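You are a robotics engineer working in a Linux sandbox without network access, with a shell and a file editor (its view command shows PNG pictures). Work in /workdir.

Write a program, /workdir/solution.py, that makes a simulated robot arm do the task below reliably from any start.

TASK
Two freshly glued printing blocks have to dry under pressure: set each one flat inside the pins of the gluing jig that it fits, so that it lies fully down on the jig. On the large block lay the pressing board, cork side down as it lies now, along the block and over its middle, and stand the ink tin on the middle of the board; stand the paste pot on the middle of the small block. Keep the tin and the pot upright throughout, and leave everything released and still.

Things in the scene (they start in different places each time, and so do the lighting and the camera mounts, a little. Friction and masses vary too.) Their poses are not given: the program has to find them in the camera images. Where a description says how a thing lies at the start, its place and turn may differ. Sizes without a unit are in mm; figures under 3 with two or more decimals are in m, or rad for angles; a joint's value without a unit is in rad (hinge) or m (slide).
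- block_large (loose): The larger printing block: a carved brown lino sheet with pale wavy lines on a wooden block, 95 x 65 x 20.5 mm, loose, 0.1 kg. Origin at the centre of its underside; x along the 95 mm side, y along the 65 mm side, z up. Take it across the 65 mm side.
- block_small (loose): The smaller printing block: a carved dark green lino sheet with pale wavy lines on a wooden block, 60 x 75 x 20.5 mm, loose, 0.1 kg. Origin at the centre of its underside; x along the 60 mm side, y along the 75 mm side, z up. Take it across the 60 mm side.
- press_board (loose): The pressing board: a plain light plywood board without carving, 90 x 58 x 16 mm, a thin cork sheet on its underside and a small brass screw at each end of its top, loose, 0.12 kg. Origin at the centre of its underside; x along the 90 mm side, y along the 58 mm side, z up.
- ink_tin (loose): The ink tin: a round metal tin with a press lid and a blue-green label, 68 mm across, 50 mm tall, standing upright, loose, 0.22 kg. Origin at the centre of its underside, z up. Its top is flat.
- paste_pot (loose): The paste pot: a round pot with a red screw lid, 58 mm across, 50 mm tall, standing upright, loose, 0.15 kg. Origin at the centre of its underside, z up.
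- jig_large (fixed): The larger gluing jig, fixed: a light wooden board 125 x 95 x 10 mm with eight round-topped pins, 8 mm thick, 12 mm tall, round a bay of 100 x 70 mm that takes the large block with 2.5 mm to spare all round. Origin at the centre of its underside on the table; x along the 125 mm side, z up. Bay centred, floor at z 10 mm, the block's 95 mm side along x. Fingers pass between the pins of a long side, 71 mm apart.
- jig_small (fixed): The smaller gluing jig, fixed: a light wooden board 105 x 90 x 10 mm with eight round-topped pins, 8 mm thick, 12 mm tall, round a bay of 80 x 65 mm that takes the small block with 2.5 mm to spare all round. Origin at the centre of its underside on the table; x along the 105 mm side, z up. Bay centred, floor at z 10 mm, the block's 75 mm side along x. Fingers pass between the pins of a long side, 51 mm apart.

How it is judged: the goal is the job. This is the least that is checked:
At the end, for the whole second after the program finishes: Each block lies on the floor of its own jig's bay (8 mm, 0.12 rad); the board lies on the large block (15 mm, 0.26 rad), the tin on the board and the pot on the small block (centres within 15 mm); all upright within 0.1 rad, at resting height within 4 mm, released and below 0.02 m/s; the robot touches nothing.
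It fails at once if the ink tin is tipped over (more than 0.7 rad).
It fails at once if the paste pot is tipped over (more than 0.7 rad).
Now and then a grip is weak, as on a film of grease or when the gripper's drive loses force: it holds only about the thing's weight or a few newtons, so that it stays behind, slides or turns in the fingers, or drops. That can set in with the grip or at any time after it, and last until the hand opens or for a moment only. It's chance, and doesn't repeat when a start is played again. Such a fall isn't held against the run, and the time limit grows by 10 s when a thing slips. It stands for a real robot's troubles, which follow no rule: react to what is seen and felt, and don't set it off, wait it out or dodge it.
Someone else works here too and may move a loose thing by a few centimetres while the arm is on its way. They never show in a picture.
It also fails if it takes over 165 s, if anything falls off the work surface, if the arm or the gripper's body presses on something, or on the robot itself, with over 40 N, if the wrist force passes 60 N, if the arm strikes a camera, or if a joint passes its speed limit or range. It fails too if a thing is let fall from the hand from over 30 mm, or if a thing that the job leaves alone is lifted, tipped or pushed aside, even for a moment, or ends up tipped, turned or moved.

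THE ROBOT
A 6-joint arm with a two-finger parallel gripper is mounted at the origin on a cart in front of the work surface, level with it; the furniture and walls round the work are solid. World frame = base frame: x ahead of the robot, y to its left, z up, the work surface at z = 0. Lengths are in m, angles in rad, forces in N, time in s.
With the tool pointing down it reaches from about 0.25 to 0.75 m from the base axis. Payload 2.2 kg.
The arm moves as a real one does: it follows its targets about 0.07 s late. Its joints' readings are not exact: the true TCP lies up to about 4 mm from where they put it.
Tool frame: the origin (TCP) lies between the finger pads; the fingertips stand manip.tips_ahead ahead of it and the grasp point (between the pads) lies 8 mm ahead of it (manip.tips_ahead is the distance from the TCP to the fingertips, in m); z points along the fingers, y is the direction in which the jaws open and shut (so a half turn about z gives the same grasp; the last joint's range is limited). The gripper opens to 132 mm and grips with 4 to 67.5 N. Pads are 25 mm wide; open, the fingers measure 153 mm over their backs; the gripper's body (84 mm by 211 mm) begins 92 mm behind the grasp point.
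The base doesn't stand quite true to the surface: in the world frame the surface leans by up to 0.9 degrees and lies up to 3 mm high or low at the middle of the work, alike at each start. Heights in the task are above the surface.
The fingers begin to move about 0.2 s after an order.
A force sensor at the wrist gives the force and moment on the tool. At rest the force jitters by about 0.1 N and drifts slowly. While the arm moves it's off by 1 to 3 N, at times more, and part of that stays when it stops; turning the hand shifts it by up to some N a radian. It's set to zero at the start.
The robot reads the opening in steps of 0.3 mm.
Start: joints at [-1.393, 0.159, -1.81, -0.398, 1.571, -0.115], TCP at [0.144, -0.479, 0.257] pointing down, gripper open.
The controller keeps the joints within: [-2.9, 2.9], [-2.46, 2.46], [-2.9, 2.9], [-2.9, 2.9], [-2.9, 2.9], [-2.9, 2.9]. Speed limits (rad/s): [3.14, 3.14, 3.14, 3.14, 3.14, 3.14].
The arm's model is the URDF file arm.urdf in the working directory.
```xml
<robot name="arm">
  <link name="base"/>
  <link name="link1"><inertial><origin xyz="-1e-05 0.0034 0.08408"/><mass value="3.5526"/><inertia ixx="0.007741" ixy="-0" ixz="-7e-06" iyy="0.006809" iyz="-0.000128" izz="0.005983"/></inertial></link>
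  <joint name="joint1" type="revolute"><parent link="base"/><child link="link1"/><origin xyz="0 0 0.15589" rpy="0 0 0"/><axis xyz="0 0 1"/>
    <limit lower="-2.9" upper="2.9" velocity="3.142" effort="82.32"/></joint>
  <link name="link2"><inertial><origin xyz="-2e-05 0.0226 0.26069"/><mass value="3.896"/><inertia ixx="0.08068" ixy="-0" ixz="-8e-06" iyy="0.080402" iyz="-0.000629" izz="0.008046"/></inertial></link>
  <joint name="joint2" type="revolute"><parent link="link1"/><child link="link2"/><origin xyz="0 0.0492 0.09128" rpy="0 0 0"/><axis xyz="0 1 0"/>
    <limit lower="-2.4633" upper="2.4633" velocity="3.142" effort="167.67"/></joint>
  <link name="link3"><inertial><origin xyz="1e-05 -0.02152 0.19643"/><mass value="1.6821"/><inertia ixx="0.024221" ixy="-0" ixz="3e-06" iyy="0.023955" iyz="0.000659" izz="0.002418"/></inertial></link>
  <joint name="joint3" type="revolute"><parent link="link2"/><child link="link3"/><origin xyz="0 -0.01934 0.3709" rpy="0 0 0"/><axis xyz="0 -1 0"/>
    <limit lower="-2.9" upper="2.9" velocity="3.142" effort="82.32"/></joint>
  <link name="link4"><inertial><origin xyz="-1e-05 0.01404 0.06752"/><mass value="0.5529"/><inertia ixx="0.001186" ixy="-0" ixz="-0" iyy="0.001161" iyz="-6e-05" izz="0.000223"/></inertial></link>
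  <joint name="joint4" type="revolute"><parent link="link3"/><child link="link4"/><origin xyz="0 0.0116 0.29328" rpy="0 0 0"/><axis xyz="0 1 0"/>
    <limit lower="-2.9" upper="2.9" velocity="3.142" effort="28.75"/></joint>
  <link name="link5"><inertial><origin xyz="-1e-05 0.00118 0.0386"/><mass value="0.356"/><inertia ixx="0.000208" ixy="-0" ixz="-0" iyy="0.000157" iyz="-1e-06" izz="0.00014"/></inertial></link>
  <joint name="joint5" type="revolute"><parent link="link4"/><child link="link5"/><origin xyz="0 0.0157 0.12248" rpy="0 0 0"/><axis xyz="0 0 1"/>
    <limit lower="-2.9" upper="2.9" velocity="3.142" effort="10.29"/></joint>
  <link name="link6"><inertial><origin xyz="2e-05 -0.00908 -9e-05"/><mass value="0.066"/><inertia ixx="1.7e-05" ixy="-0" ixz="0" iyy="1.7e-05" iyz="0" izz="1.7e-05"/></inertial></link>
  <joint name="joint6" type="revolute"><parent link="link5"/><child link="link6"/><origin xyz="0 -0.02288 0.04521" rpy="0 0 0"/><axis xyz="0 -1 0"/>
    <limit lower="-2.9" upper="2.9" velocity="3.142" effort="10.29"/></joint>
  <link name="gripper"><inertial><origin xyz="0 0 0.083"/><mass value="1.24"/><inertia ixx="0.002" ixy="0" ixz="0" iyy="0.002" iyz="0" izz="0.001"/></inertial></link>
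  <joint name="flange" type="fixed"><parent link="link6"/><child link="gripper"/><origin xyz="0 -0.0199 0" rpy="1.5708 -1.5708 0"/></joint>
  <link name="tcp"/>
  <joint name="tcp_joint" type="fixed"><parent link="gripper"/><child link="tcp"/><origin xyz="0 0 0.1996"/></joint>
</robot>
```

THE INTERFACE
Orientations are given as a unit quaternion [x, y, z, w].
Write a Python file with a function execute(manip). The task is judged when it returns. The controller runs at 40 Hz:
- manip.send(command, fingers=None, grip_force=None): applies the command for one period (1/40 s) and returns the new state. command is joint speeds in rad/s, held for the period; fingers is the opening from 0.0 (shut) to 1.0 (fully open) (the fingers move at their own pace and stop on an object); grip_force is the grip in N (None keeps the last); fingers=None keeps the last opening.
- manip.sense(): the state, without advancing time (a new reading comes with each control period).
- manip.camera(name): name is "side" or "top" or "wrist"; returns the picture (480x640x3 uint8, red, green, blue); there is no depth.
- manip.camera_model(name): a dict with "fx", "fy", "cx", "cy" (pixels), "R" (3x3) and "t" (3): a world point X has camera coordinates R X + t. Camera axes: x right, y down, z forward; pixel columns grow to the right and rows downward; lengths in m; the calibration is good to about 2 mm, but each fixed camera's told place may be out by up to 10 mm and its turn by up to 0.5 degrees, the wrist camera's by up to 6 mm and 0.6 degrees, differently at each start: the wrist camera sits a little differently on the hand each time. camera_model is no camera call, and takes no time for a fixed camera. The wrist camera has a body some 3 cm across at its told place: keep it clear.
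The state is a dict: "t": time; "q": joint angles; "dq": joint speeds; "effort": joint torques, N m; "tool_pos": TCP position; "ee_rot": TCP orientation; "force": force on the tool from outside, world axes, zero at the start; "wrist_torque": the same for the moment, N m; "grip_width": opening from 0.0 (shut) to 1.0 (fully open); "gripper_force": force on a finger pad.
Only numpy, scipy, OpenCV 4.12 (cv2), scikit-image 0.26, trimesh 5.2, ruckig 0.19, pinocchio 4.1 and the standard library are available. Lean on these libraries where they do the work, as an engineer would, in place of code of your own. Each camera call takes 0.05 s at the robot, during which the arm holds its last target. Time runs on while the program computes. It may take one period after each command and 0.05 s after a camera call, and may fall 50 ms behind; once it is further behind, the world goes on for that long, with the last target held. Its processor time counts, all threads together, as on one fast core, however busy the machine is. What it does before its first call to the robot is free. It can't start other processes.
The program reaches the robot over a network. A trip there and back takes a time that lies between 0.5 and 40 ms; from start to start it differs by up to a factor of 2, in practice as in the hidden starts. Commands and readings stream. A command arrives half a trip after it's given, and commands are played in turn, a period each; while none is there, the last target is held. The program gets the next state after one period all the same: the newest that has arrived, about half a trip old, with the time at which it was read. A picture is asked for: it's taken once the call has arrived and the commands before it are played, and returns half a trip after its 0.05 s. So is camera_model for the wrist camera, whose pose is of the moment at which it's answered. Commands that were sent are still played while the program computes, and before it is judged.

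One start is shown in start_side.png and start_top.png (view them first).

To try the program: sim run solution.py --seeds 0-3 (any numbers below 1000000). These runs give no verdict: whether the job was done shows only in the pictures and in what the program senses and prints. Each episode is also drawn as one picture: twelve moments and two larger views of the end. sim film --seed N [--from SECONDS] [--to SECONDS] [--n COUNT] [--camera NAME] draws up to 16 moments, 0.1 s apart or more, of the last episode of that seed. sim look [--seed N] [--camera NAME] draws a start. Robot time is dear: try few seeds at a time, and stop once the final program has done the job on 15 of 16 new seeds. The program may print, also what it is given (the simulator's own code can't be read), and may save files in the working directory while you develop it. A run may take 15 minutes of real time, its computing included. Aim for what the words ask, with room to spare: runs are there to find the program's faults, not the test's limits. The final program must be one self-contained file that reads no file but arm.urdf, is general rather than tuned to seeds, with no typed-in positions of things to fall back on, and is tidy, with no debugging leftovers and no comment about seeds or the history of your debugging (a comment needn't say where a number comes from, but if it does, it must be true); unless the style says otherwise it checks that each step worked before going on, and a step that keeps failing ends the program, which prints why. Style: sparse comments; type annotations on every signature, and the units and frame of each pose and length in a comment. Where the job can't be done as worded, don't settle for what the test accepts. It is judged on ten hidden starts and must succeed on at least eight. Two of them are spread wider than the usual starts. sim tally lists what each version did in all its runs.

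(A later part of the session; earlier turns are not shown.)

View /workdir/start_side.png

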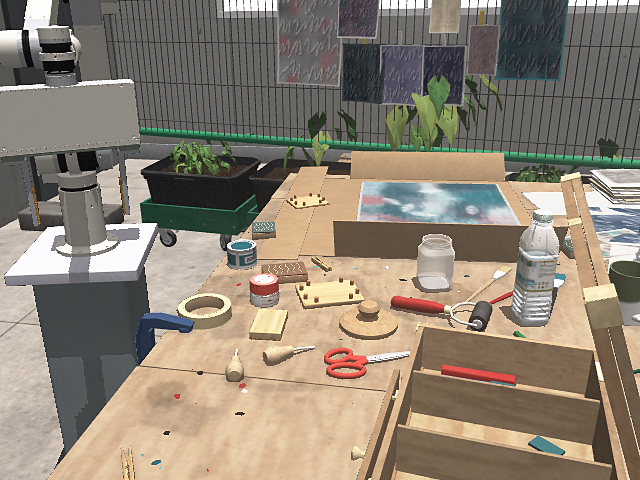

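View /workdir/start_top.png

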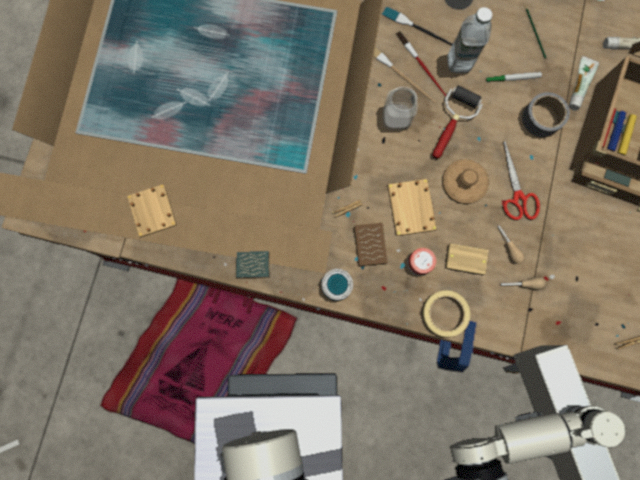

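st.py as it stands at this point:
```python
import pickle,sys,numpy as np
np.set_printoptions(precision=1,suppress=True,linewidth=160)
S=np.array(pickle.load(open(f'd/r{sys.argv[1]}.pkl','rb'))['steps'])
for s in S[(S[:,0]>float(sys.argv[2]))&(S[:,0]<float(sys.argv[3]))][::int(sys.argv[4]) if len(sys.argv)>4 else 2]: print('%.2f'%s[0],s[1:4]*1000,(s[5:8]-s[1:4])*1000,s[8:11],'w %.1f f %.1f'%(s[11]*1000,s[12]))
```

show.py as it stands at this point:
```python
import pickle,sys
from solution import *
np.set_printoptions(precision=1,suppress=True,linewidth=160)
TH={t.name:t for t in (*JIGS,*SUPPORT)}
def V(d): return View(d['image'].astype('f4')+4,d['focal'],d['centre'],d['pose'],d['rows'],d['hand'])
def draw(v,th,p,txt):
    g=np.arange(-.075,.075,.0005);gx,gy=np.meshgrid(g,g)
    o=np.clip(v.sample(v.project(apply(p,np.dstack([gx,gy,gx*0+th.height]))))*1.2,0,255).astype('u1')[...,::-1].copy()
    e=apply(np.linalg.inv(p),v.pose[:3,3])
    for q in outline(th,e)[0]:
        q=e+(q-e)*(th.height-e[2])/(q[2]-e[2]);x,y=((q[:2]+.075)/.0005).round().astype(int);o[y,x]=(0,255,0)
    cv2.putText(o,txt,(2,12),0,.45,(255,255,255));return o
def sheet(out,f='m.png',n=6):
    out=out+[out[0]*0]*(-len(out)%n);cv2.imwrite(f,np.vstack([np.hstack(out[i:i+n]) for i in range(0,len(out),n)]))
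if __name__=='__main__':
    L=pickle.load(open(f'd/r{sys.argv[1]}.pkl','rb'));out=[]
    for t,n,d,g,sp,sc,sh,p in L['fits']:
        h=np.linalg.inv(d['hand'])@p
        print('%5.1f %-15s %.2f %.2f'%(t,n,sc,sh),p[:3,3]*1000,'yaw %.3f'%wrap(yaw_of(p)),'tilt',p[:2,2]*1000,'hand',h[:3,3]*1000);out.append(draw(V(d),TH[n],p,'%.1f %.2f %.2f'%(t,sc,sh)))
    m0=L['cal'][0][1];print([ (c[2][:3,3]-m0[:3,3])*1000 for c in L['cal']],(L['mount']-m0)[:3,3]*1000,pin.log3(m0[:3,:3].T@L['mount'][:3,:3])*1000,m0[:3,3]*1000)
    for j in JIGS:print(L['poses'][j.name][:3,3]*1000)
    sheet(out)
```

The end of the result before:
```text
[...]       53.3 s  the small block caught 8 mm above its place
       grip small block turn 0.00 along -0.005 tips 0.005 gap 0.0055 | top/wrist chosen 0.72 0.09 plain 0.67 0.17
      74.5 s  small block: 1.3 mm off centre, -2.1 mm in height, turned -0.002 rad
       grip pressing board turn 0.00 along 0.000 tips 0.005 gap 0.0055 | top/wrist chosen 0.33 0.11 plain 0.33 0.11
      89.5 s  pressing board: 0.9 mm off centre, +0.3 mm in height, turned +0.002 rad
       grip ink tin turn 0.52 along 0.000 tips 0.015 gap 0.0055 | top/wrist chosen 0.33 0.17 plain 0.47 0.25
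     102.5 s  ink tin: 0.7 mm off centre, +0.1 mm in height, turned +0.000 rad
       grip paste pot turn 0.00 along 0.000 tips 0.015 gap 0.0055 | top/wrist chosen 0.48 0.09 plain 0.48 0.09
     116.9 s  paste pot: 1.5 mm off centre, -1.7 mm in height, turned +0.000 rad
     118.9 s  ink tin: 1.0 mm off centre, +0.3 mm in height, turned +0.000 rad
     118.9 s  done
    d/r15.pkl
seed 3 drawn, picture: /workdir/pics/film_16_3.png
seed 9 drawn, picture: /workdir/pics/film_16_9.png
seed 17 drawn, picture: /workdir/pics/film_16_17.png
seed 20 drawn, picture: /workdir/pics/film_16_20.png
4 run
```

```bash
cd /workdir; python - <<'E'
s=open('show.py').read()
s=s.replace("        h=np.linalg.inv(d['hand'])@p\n","        if len(sys.argv)>2 and not float(sys.argv[2])<t<float(sys.argv[3]):continue\n        h=np.linalg.inv(d['hand'])@p\n")
open('show.py','w').write(s)
E
python show.py 13 60 66; mv m.png a.png; python show.py 14 50 77; mv m.png b.png;  python show.py 15 38 50; python st.py 14 56.5 58.5 3; python st.py 14 70.5 72.6 3; python st.py 15 43 44.6 4;python st.py 15 47.5 50.6 3
python -c "
import cv2,numpy as np
cv2.imwrite('m.png',np.vstack([cv2.imread(f) for f in ('a.png','b.png','m.png')]))"
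```

View /workdir/m.png

```text
 62.8 pressing board  0.82 0.77 [580.3 254.   27.5] yaw 0.048 tilt [2.7 0.3] hand [ 50.6   0.9 107.1]
 62.8 pressing board  0.82 0.81 [570.4 253.6  26.7] yaw 0.045 tilt [ 0.6 -0.5] hand [ 40.7   0.8 107.9]
 63.8 pressing board  1.02 0.65 [580.8 254.6  24.2] yaw 0.047 tilt [0.5 2.9] hand [ 52.  -70.2 109.6]
 63.8 pressing board  1.02 0.71 [570.6 254.5  23.2] yaw 0.045 tilt [-1. -1.] hand [ 41.8 -70.5 110.5]
 64.8 pressing board  0.64 0.81 [570.2 253.6  27.4] yaw 0.048 tilt [ 10.2 -16.3] hand [ 28.4  -0.1 106.7]
 64.8 pressing board  0.64 0.72 [580.9 253.8  28.2] yaw 0.048 tilt [36.9 12.3] hand [ 39.1   0.2 105.9]
 64.8 pressing board  0.64 0.72 [580.9 253.9  27.7] yaw 0.049 tilt [37.2  3.6] hand [ 39.1   0.1 106.4]
[array([-1.3, -0.7,  0.3]), array([-0.8, -0.8,  0.6])] [-0.8 -0.8  0.7] [ 2.3 -0.3 11. ] [  66.3   11.6 -179.6]
[567.5 252.7  -2.2]
[ 607.1 -291.2    1.5]
 51.7 pressing board  1.63 0.98 [ 422.5 -212.8   -0.7] yaw 1.495 tilt [0. 0.] hand [ 40.2  -0.2 138.2]
 52.1 paste pot       0.98 0.97 [ 446.  -319.1    1.9] yaw -0.000 tilt [ 0. -0.] hand [145.4 -24.2 135.4]
 52.1 paste pot       0.98 0.38 [ 444.9 -312.8    2.7] yaw 0.000 tilt [-0.  0.] hand [139.2 -23.1 134.6]
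 53.6 pressing board  1.47 0.98 [ 422.5 -212.1   -0.2] yaw 1.495 tilt [0.  0.1] hand [15.1  0.5 83.3]
 57.7 pressing board  1.47 0.93 [ 422.3 -211.9    1.3] yaw 1.491 tilt [0.1 0.9] hand [-17.9  -0.1  23.2]
 61.5 pressing board  0.76 0.98 [ 422.9 -212.6   -0.5] yaw 1.487 tilt [-4.1 -3. ] hand [ 39.9   1.4 137.8]
 62.2 paste pot       0.99 0.97 [ 446.1 -319.     2. ] yaw 0.000 tilt [-0.  0.] hand [144.3 -29.8 135.3]
 62.2 paste pot       0.99 0.38 [ 445.1 -312.5    2.3] yaw 0.000 tilt [ 0. -0.] hand [137.9 -28.4 135.1]
 63.8 pressing board  1.47 0.94 [ 422.8 -212.3   -0.3] yaw 1.486 tilt [0.  0.1] hand [15.7  0.8 83.6]
 67.8 pressing board  1.47 0.94 [ 422.6 -212.2    1.4] yaw 1.480 tilt [0.1 0.3] hand [-17.9  -0.2  23.2]
 68.5 pressing board  1.47 0.94 [ 421.8 -211.7    9.2] yaw 1.480 tilt [ 1.  -0.9] hand [-17.9  -0.2  23.2]
 70.7 pressing board  1.47 0.86 [ 579.2 -229.7   69.7] yaw -0.107 tilt [-8.   3.5] hand [-19.4  -0.1  26.8]
 76.0 pressing board  1.03 1.00 [ 599.9 -231.5   30.4] yaw -0.109 tilt [ 1.4 -0.5] hand [ 40.2   0.1 108.3]
 76.0 pressing board  1.03 0.75 [ 610.1 -232.6   30.2] yaw -0.109 tilt [1.4 0.4] hand [ 50.5   0.1 108.6]
 76.0 pressing board  1.03 0.69 [ 601.2 -219.7   30.5] yaw -0.105 tilt [-0.7 -0.1] hand [ 40.3 -11.8 108.3]
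[array([-3.6,  1. ,  0.3]), array([-3.4,  1.1,  0.6])] [-3.4  1.1  1.2] [-0.7 -7.7  3.4] [  66.3   11.6 -179.6]
[ 597.5 -229.8    1.5]
[571.8 250.5  -2.2]
 39.2 small block     1.65 1.00 [436.   -2.3  -0.5] yaw -0.018 tilt [0.1 0. ] hand [ 43.1  -0.3 136.1]
 39.6 pressing board  1.47 1.00 [ 446.2 -141.1   -1.3] yaw -0.735 tilt [-0.6 -0.2] hand [ 53.3 137.7 136.9]
 41.2 small block     1.64 0.99 [435.6  -1.2  -0.9] yaw -0.017 tilt [0. 0.] hand [ 8.1 -1.4 52.1]
 43.8 small block     1.64 0.99 [436.2  -0.8  -1. ] yaw -0.021 tilt [4. 0.] hand [ 3.6 -0.3 24.7]
 44.4 small block     1.64 0.99 [435.3  -0.7   7.1] yaw -0.021 tilt [ 5.2 -0.1] hand [ 3.5 -0.3 24.7]
 46.9 small block     1.64 1.00 [ 602.6 -262.2   46.7] yaw 0.322 tilt [-2.5  2.6] hand [ 3.6 -0.3 24.7]
[array([-1.1, -0.4,  0.1]), array([-0.5, -0.3,  0.3])] [-0.5 -0.3 -0.4] [ 2.9 -3.3 17.4] [  66.3   11.6 -179.6]
[578.3 235.9  -2.1]
[ 597.8 -263.5    1.8]
56.52 [ 420.3 -229.5   33.5] [ 0.7 -0.4  2.3] [0.3 0.6 0.1] w 68.9 f 0.0
56.59 [ 420.3 -229.5   31.6] [ 0.7 -0.3  2.3] [-0.1  0.1  0. ] w 68.9 f 0.0
56.67 [ 420.3 -229.5   29.7] [ 0.7 -0.3  2.3] [ 0.1 -0.   0.4] w 68.9 f 0.0
56.74 [ 420.3 -229.5   27.9] [ 0.7 -0.3  2.3] [0.1 0.1 0.4] w 68.9 f 0.0
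56.82 [ 420.3 -229.5   26. ] [ 0.7 -0.3  2.3] [-0.5  0.4  0.5] w 68.9 f 0.0
56.89 [ 420.3 -229.5   24.5] [ 0.7 -0.3  1.9] [0.2 0.2 0.1] w 68.9 f 0.0
56.97 [ 420.3 -229.5   24.3] [ 0.6 -0.2  0.5] [ 0.1  0.5 -0.4] w 68.9 f 0.0
57.04 [ 420.3 -229.5   24.3] [ 0.5 -0.2  0.2] [0.4 0.7 0.4] w 68.9 f 0.0
57.12 [ 420.3 -229.5   24.3] [ 0.5 -0.2  0.2] [0.3 0.6 0.4] w 68.9 f 0.0
57.19 [ 420.3 -229.5   24.3] [ 0.5 -0.2  0.2] [0.2 0.6 0.4] w 67.9 f 0.0
57.27 [ 420.3 -229.5   24.3] [ 0.5 -0.2  0.2] [-0.3  0.9  1.6] w 57.6 f 30.0
57.34 [ 420.3 -229.5   24.3] [ 0.5 -0.2  0.2] [0.4 0.9 1.2] w 57.6 f 30.0
57.42 [ 420.3 -229.5   24.3] [ 0.5 -0.2  0.2] [0.2 0.8 1.4] w 57.6 f 30.0
57.49 [ 420.3 -229.5   24.3] [ 0.5 -0.2  0.2] [0.1 0.7 1.4] w 57.6 f 30.0
57.57 [ 420.3 -229.5   24.3] [ 0.5 -0.2  0.2] [0.2 0.6 1.6] w 57.6 f 30.0
57.64 [ 420.3 -229.5   24.3] [ 0.5 -0.2  0.2] [-0.1  0.8  1.5] w 57.6 f 30.0
57.78 [ 420.3 -229.5   24.5] [ 0.5 -0.2  0.1] [0.2 0.8 1.3] w 57.6 f 30.0
57.86 [ 420.3 -229.5   26.3] [ 0.5 -0.2 -1.8] [0.2 0.9 1.6] w 57.6 f 30.0
57.93 [ 420.3 -229.5   29.7] [ 0.4 -0.1 -4.4] [ 0.7  0.4 -1.1] w 57.6 f 30.0
58.01 [ 420.3 -229.5   32. ] [-0.2  0.3 -3.9] [ 0.7  0.5 -0.8] w 57.6 f 10.4
58.08 [ 420.3 -229.5   32.9] [-0.1  0.2 -1.5] [0.4 0.6 0.3] w 57.6 f 9.9
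58.16 [ 420.3 -229.5   32.9] [-0.   0.2  0.1] [ 0.1  0.9 -0.3] w 57.6 f 9.9
58.23 [ 420.3 -229.5   32.9] [-0.1  0.2  0.2] [ 0.3  0.4 -0.3] w 57.6 f 9.9
58.31 [ 420.3 -229.5   32.9] [-0.2  0.3  0.1] [ 0.3  0.4 -0.2] w 57.6 f 9.9
58.38 [ 420.3 -229.5   32.9] [-0.3  0.4  0. ] [ 0.2  0.6 -0.5] w 57.6 f 9.9
58.46 [ 420.3 -229.5   32.9] [-0.3  0.4 -0. ] [ 0.2  0.3 -0.4] w 57.6 f 9.9
70.51 [ 597.8 -230.9   94.4] [ 0.9 -1.1  3.5] [-0.3  0.3 -1.3] w 57.4 f 30.0
70.58 [ 597.8 -230.9   94.4] [ 0.8 -1.1  3.2] [-0.4  0.2 -0.8] w 57.4 f 30.0
70.72 [ 597.8 -230.9   94.4] [ 0.6 -1.   2.2] [ 0.2  0.6 -0.5] w 57.4 f 30.0
70.79 [ 598.2 -230.9   94. ] [ 0.1 -0.9  2.1] [ 0.6  0.2 -0.7] w 57.4 f 30.0
70.87 [ 600.4 -231.1   91.6] [-2.1 -0.3  3.3] [-0.6  0.6 -0.4] w 57.4 f 30.0
70.94 [ 604.7 -231.5   87.1] [-4.3  0.3  5.3] [-0.7  0.2 -0.4] w 57.4 f 30.0
71.02 [ 609.7 -231.9   81.9] [-4.9  0.5  5.8] [-0.4 -0.4 -0.9] w 57.4 f 30.0
71.09 [ 613.2 -232.2   78.3] [-3.6  0.6  3.5] [ 0.2  0.2 -0.4] w 57.4 f 30.0
71.17 [ 614.5 -232.3   76.9] [-1.6  0.6  0.2] [ 0.2 -0.1 -1.6] w 57.4 f 30.0
71.24 [ 614.6 -232.3   76.8] [-0.3  0.5 -1.3] [ 0.2  0.1 -1.5] w 57.4 f 30.0
71.32 [ 614.6 -232.3   76.8] [ 0.1  0.3 -1.1] [-0.2  0.2 -0.9] w 57.4 f 30.0
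71.39 [ 614.6 -232.3   76.8] [ 0.2  0.3 -1. ] [-0.4  0.1 -1.2] w 57.4 f 30.0
71.47 [ 614.6 -232.3   76.7] [ 0.3  0.2 -0.7] [-0.5  0.  -1.1] w 57.4 f 30.0
71.54 [ 614.6 -232.3   75.5] [0.5 0.2 0.6] [-0.4  0.4 -1.1] w 57.4 f 30.0
71.62 [ 614.6 -232.3   74.1] [ 1.2 -0.2  2.5] [-0.1  0.4 -1.1] w 57.4 f 30.0
71.69 [ 614.6 -232.3   72.8] [ 1.9 -0.6  4.4] [-0.2 -0.1 -1.2] w 57.4 f 30.0
71.77 [ 614.6 -232.3   71.4] [ 2.5 -0.8  5.5] [-0.6  0.1 -0.5] w 57.4 f 30.0
71.84 [ 614.6 -232.3   70.1] [ 2.7 -0.9  5.4] [-0.2 -0.2 -1.1] w 57.4 f 30.0
71.92 [ 614.6 -232.3   68.7] [ 2.8 -1.   5.1] [-0.3 -0.3 -0.6] w 57.4 f 30.0
71.99 [ 614.6 -232.3   67.4] [ 2.2 -0.7  4.1] [-0.6  0.2 -0.2] w 57.4 f 30.0
72.07 [ 614.6 -232.3   66. ] [ 1.6 -0.4  3.3] [-0.2 -0.3 -0.6] w 57.4 f 30.0
72.14 [ 614.6 -232.3   64.7] [ 1.4 -0.3  3. ] [-0.1  0.2  1.4] w 57.4 f 30.0
72.22 [ 614.6 -232.3   65.1] [ 1.7 -0.4  1.7] [-0.4  1.2  4.4] w 57.4 f 30.0
72.29 [ 614.6 -232.3   65.1] [ 1.8 -0.4  1.5] [-0.3  1.1  5. ] w 57.4 f 30.0
72.37 [ 614.6 -232.3   65.1] [ 1.8 -0.4  1.5] [-0.4  1.5  5.2] w 57.4 f 30.0
72.44 [ 614.6 -232.3   65.1] [ 1.8 -0.4  1.5] [-0.2  1.4  5. ] w 57.4 f 30.0
72.52 [ 614.6 -232.3   66.3] [ 1.8 -0.4  0.3] [-0.3  1.4  5. ] w 57.4 f 30.0
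72.59 [ 614.6 -232.3   68.5] [ 1.7 -0.4 -1.9] [1.7 0.1 6.3] w 57.4 f 30.0
43.01 [432.1  -1.2  23.6] [0.6 0.1 0.2] [-0.5 -0.6 -0.4] w 71.1 f 0.0
43.11 [432.1  -1.2  23.6] [0.6 0.1 0.1] [-0.4 -0.6  0.1] w 71.1 f 0.0
43.21 [432.1  -1.2  23.6] [0.6 0.1 0.1] [-0.4 -0.7  0.1] w 70.0 f 0.0
43.31 [432.1  -1.2  23.6] [0.6 0.1 0.1] [-0.7 -0.3  1. ] w 59.8 f 29.9
43.41 [432.1  -1.2  23.6] [0.6 0.1 0.1] [-0.8 -0.3  0.6] w 59.8 f 29.9
43.51 [432.1  -1.2  23.6] [0.6 0.1 0.1] [-0.5 -0.4  0.7] w 59.8 f 29.9
43.61 [432.1  -1.2  23.6] [0.6 0.1 0.1] [-0.6 -0.8  0.6] w 59.8 f 29.9
43.77 [432.1  -1.2  23.6] [0.6 0.1 0.1] [-0.5 -0.5  0.9] w 59.8 f 29.9
43.88 [432.1  -1.2  25.6] [ 0.6  0.1 -1.8] [-0.7 -0.6  0.4] w 59.8 f 29.9
43.98 [432.1  -1.2  29.9] [ 0.2  0.2 -4.3] [-0.6 -0.5 -0.5] w 59.8 f 29.9
44.08 [432.1  -1.2  31.6] [-0.2  0.2 -1.4] [-0.3 -0.5  0.2] w 59.8 f 29.9
44.17 [432.1  -1.2  31.6] [0.1 0.2 0.5] [-0.5 -0.8 -0.8] w 59.8 f 29.9
44.27 [432.1  -1.2  31.6] [-0.2  0.2  0.3] [-0.2 -1.1 -1.2] w 59.8 f 29.9
44.44 [432.1  -1.2  31.7] [-0.3  0.2  0.1] [-0.2 -0.7 -0.7] w 59.8 f 29.9
44.54 [432.1  -1.2  36. ] [-1.   0.3 -4.2] [ 0.  -1.1 -1.8] w 59.8 f 29.9
47.52 [ 594.1 -264.1   63.8] [ 0.9 -0.6  3.2] [-0.9 -0.8 -0.3] w 59.8 f 29.9
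47.60 [ 594.1 -264.1   62.4] [ 0.9 -0.7  3.5] [-0.5 -1.  -0.2] w 59.8 f 10.3
47.67 [ 594.1 -264.1   61.1] [ 0.8 -0.6  3.1] [-1.2 -0.3 -0.4] w 59.5 f 30.2
47.75 [ 594.1 -264.1   59.7] [ 0.6 -0.5  2.6] [-0.1 -1.  -0.5] w 59.5 f 30.0
47.83 [ 594.1 -264.1   58.4] [ 0.6 -0.5  2.4] [-0.4 -0.6 -1. ] w 59.5 f 30.0
47.90 [ 594.1 -264.1   57. ] [ 0.6 -0.5  2.3] [-0.5 -0.5 -1. ] w 59.5 f 30.0
47.98 [ 594.1 -264.1   55.7] [ 0.5 -0.5  2.2] [-0.6 -1.1 -1. ] w 59.5 f 30.0
48.05 [ 594.1 -264.1   54.3] [ 0.5 -0.5  2.2] [-0.5 -0.8 -0.7] w 59.5 f 30.0
48.12 [ 594.1 -264.1   53. ] [ 0.5 -0.5  2.2] [-0.7 -1.  -1.1] w 59.5 f 30.0
48.20 [ 594.1 -264.1   51.6] [ 0.5 -0.5  2.1] [-0.5 -1.1 -1.2] w 59.5 f 30.0
48.27 [ 594.1 -264.1   50.3] [ 0.5 -0.5  2.1] [-0.7 -1.2 -1.1] w 59.5 f 30.0
48.35 [ 594.1 -264.1   48.9] [ 0.6 -0.5  2.1] [-0.3 -1.1 -0.7] w 59.5 f 30.0
48.42 [ 594.1 -264.1   47.6] [ 0.5 -0.5  2.1] [-1.  -1.3 -0.9] w 59.5 f 30.0
48.50 [ 594.1 -264.1   46.2] [ 0.5 -0.5  2.1] [-0.9 -0.7 -0.7] w 59.5 f 30.0
48.58 [ 594.1 -264.1   44.9] [ 0.5 -0.5  2.1] [-0.2 -0.8 -0.8] w 59.5 f 30.0
48.65 [ 594.1 -264.1   43.5] [ 0.6 -0.5  2.1] [-0.6 -1.  -0.8] w 59.5 f 30.0
48.73 [ 594.1 -264.1   42.2] [ 0.5 -0.5  2.1] [-0.6 -1.2 -1.3] w 59.5 f 30.0
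48.80 [ 594.1 -264.1   40.8] [ 0.5 -0.5  2.1] [-0.8 -0.8 -1. ] w 59.5 f 30.0
48.88 [ 594.1 -264.1   40.3] [ 1.  -0.8  1.9] [-2.3 -0.   4.2] w 59.5 f 30.0
48.95 [ 594.1 -264.1   40.3] [ 1.3 -0.9  1.8] [-2.5 -0.5  5.1] w 59.5 f 30.0
49.02 [ 594.1 -264.1   40.3] [ 1.3 -0.9  1.8] [-2.3 -0.5  5.1] w 59.5 f 30.0
49.10 [ 594.1 -264.1   40.3] [ 1.3 -0.9  1.8] [-2.3 -0.6  5.2] w 59.5 f 30.0
49.17 [ 594.1 -264.1   41.6] [ 1.3 -0.9  0.5] [-2.2 -0.4  5.2] w 59.5 f 30.0
49.25 [ 594.1 -264.1   44.5] [ 1.3 -0.9 -2.5] [-2.2 -0.5  5.3] w 59.5 f 30.0
49.33 [ 594.1 -264.1   46.2] [ 0.9 -0.6 -4. ] [ 0.9 -1.2  3. ] w 59.5 f 30.0
49.40 [ 594.1 -264.1   46.3] [-0.2 -0.  -3.6] [ 0.2 -0.3  0.2] w 59.5 f 30.0
49.48 [ 593.2 -263.8   46.3] [ 0.3 -0.1 -3.1] [-0.5 -0.7 -1.3] w 59.5 f 30.0
49.55 [ 592.2 -263.5   46.3] [ 1.  -0.2 -2. ] [ 0.3 -1.1 -0.7] w 59.5 f 30.0
49.62 [ 592.2 -263.5   46.3] [ 0.   0.5 -1.3] [ 2.   0.2 -1.4] w 59.5 f 30.0
49.70 [ 592.2 -263.5   46.3] [ 0.   0.4 -0.6] [ 1.  -0.2 -1.2] w 59.5 f 30.0
49.77 [ 592.2 -263.5   46.3] [ 0.1  0.3 -0.1] [ 0.2  0.1 -0.6] w 59.5 f 30.0
49.85 [ 592.2 -263.5   46.1] [0.2 0.3 0.3] [ 0.  -0.4 -0.9] w 59.5 f 30.0
49.92 [ 592.2 -263.5   45. ] [0.2 0.2 1.5] [-0.4 -0.3 -1.4] w 59.5 f 30.0
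50.00 [ 592.2 -263.5   43.6] [ 0.9 -0.2  3.4] [-0.2 -0.5 -1.1] w 59.5 f 30.0
50.08 [ 592.2 -263.5   42.3] [ 1.3 -0.4  5. ] [-0.4 -0.4 -1.1] w 59.5 f 30.0
50.15 [ 592.2 -263.5   40.9] [ 1.7 -0.6  6.4] [-0.3 -0.5 -0.8] w 59.5 f 30.0
50.23 [ 592.2 -263.5   39.6] [ 1.8 -0.7  6.1] [-0.4 -0.9 -1.1] w 59.5 f 30.0
50.30 [ 592.2 -263.5   38.2] [ 1.4 -0.4  4.9] [-0.3 -0.5 -1.5] w 59.5 f 30.0
50.38 [ 592.2 -263.5   40.3] [ 1.8 -0.6  1.5] [-1.9 -0.7  8. ] w 59.5 f 30.0
50.45 [ 592.2 -263.5   40.3] [ 1.8 -0.6  1.6] [-1.8 -0.8  6.9] w 59.5 f 30.0
50.52 [ 592.2 -263.5   40.3] [ 1.8 -0.6  1.6] [-1.6 -0.6  7.1] w 59.5 f 30.0
```

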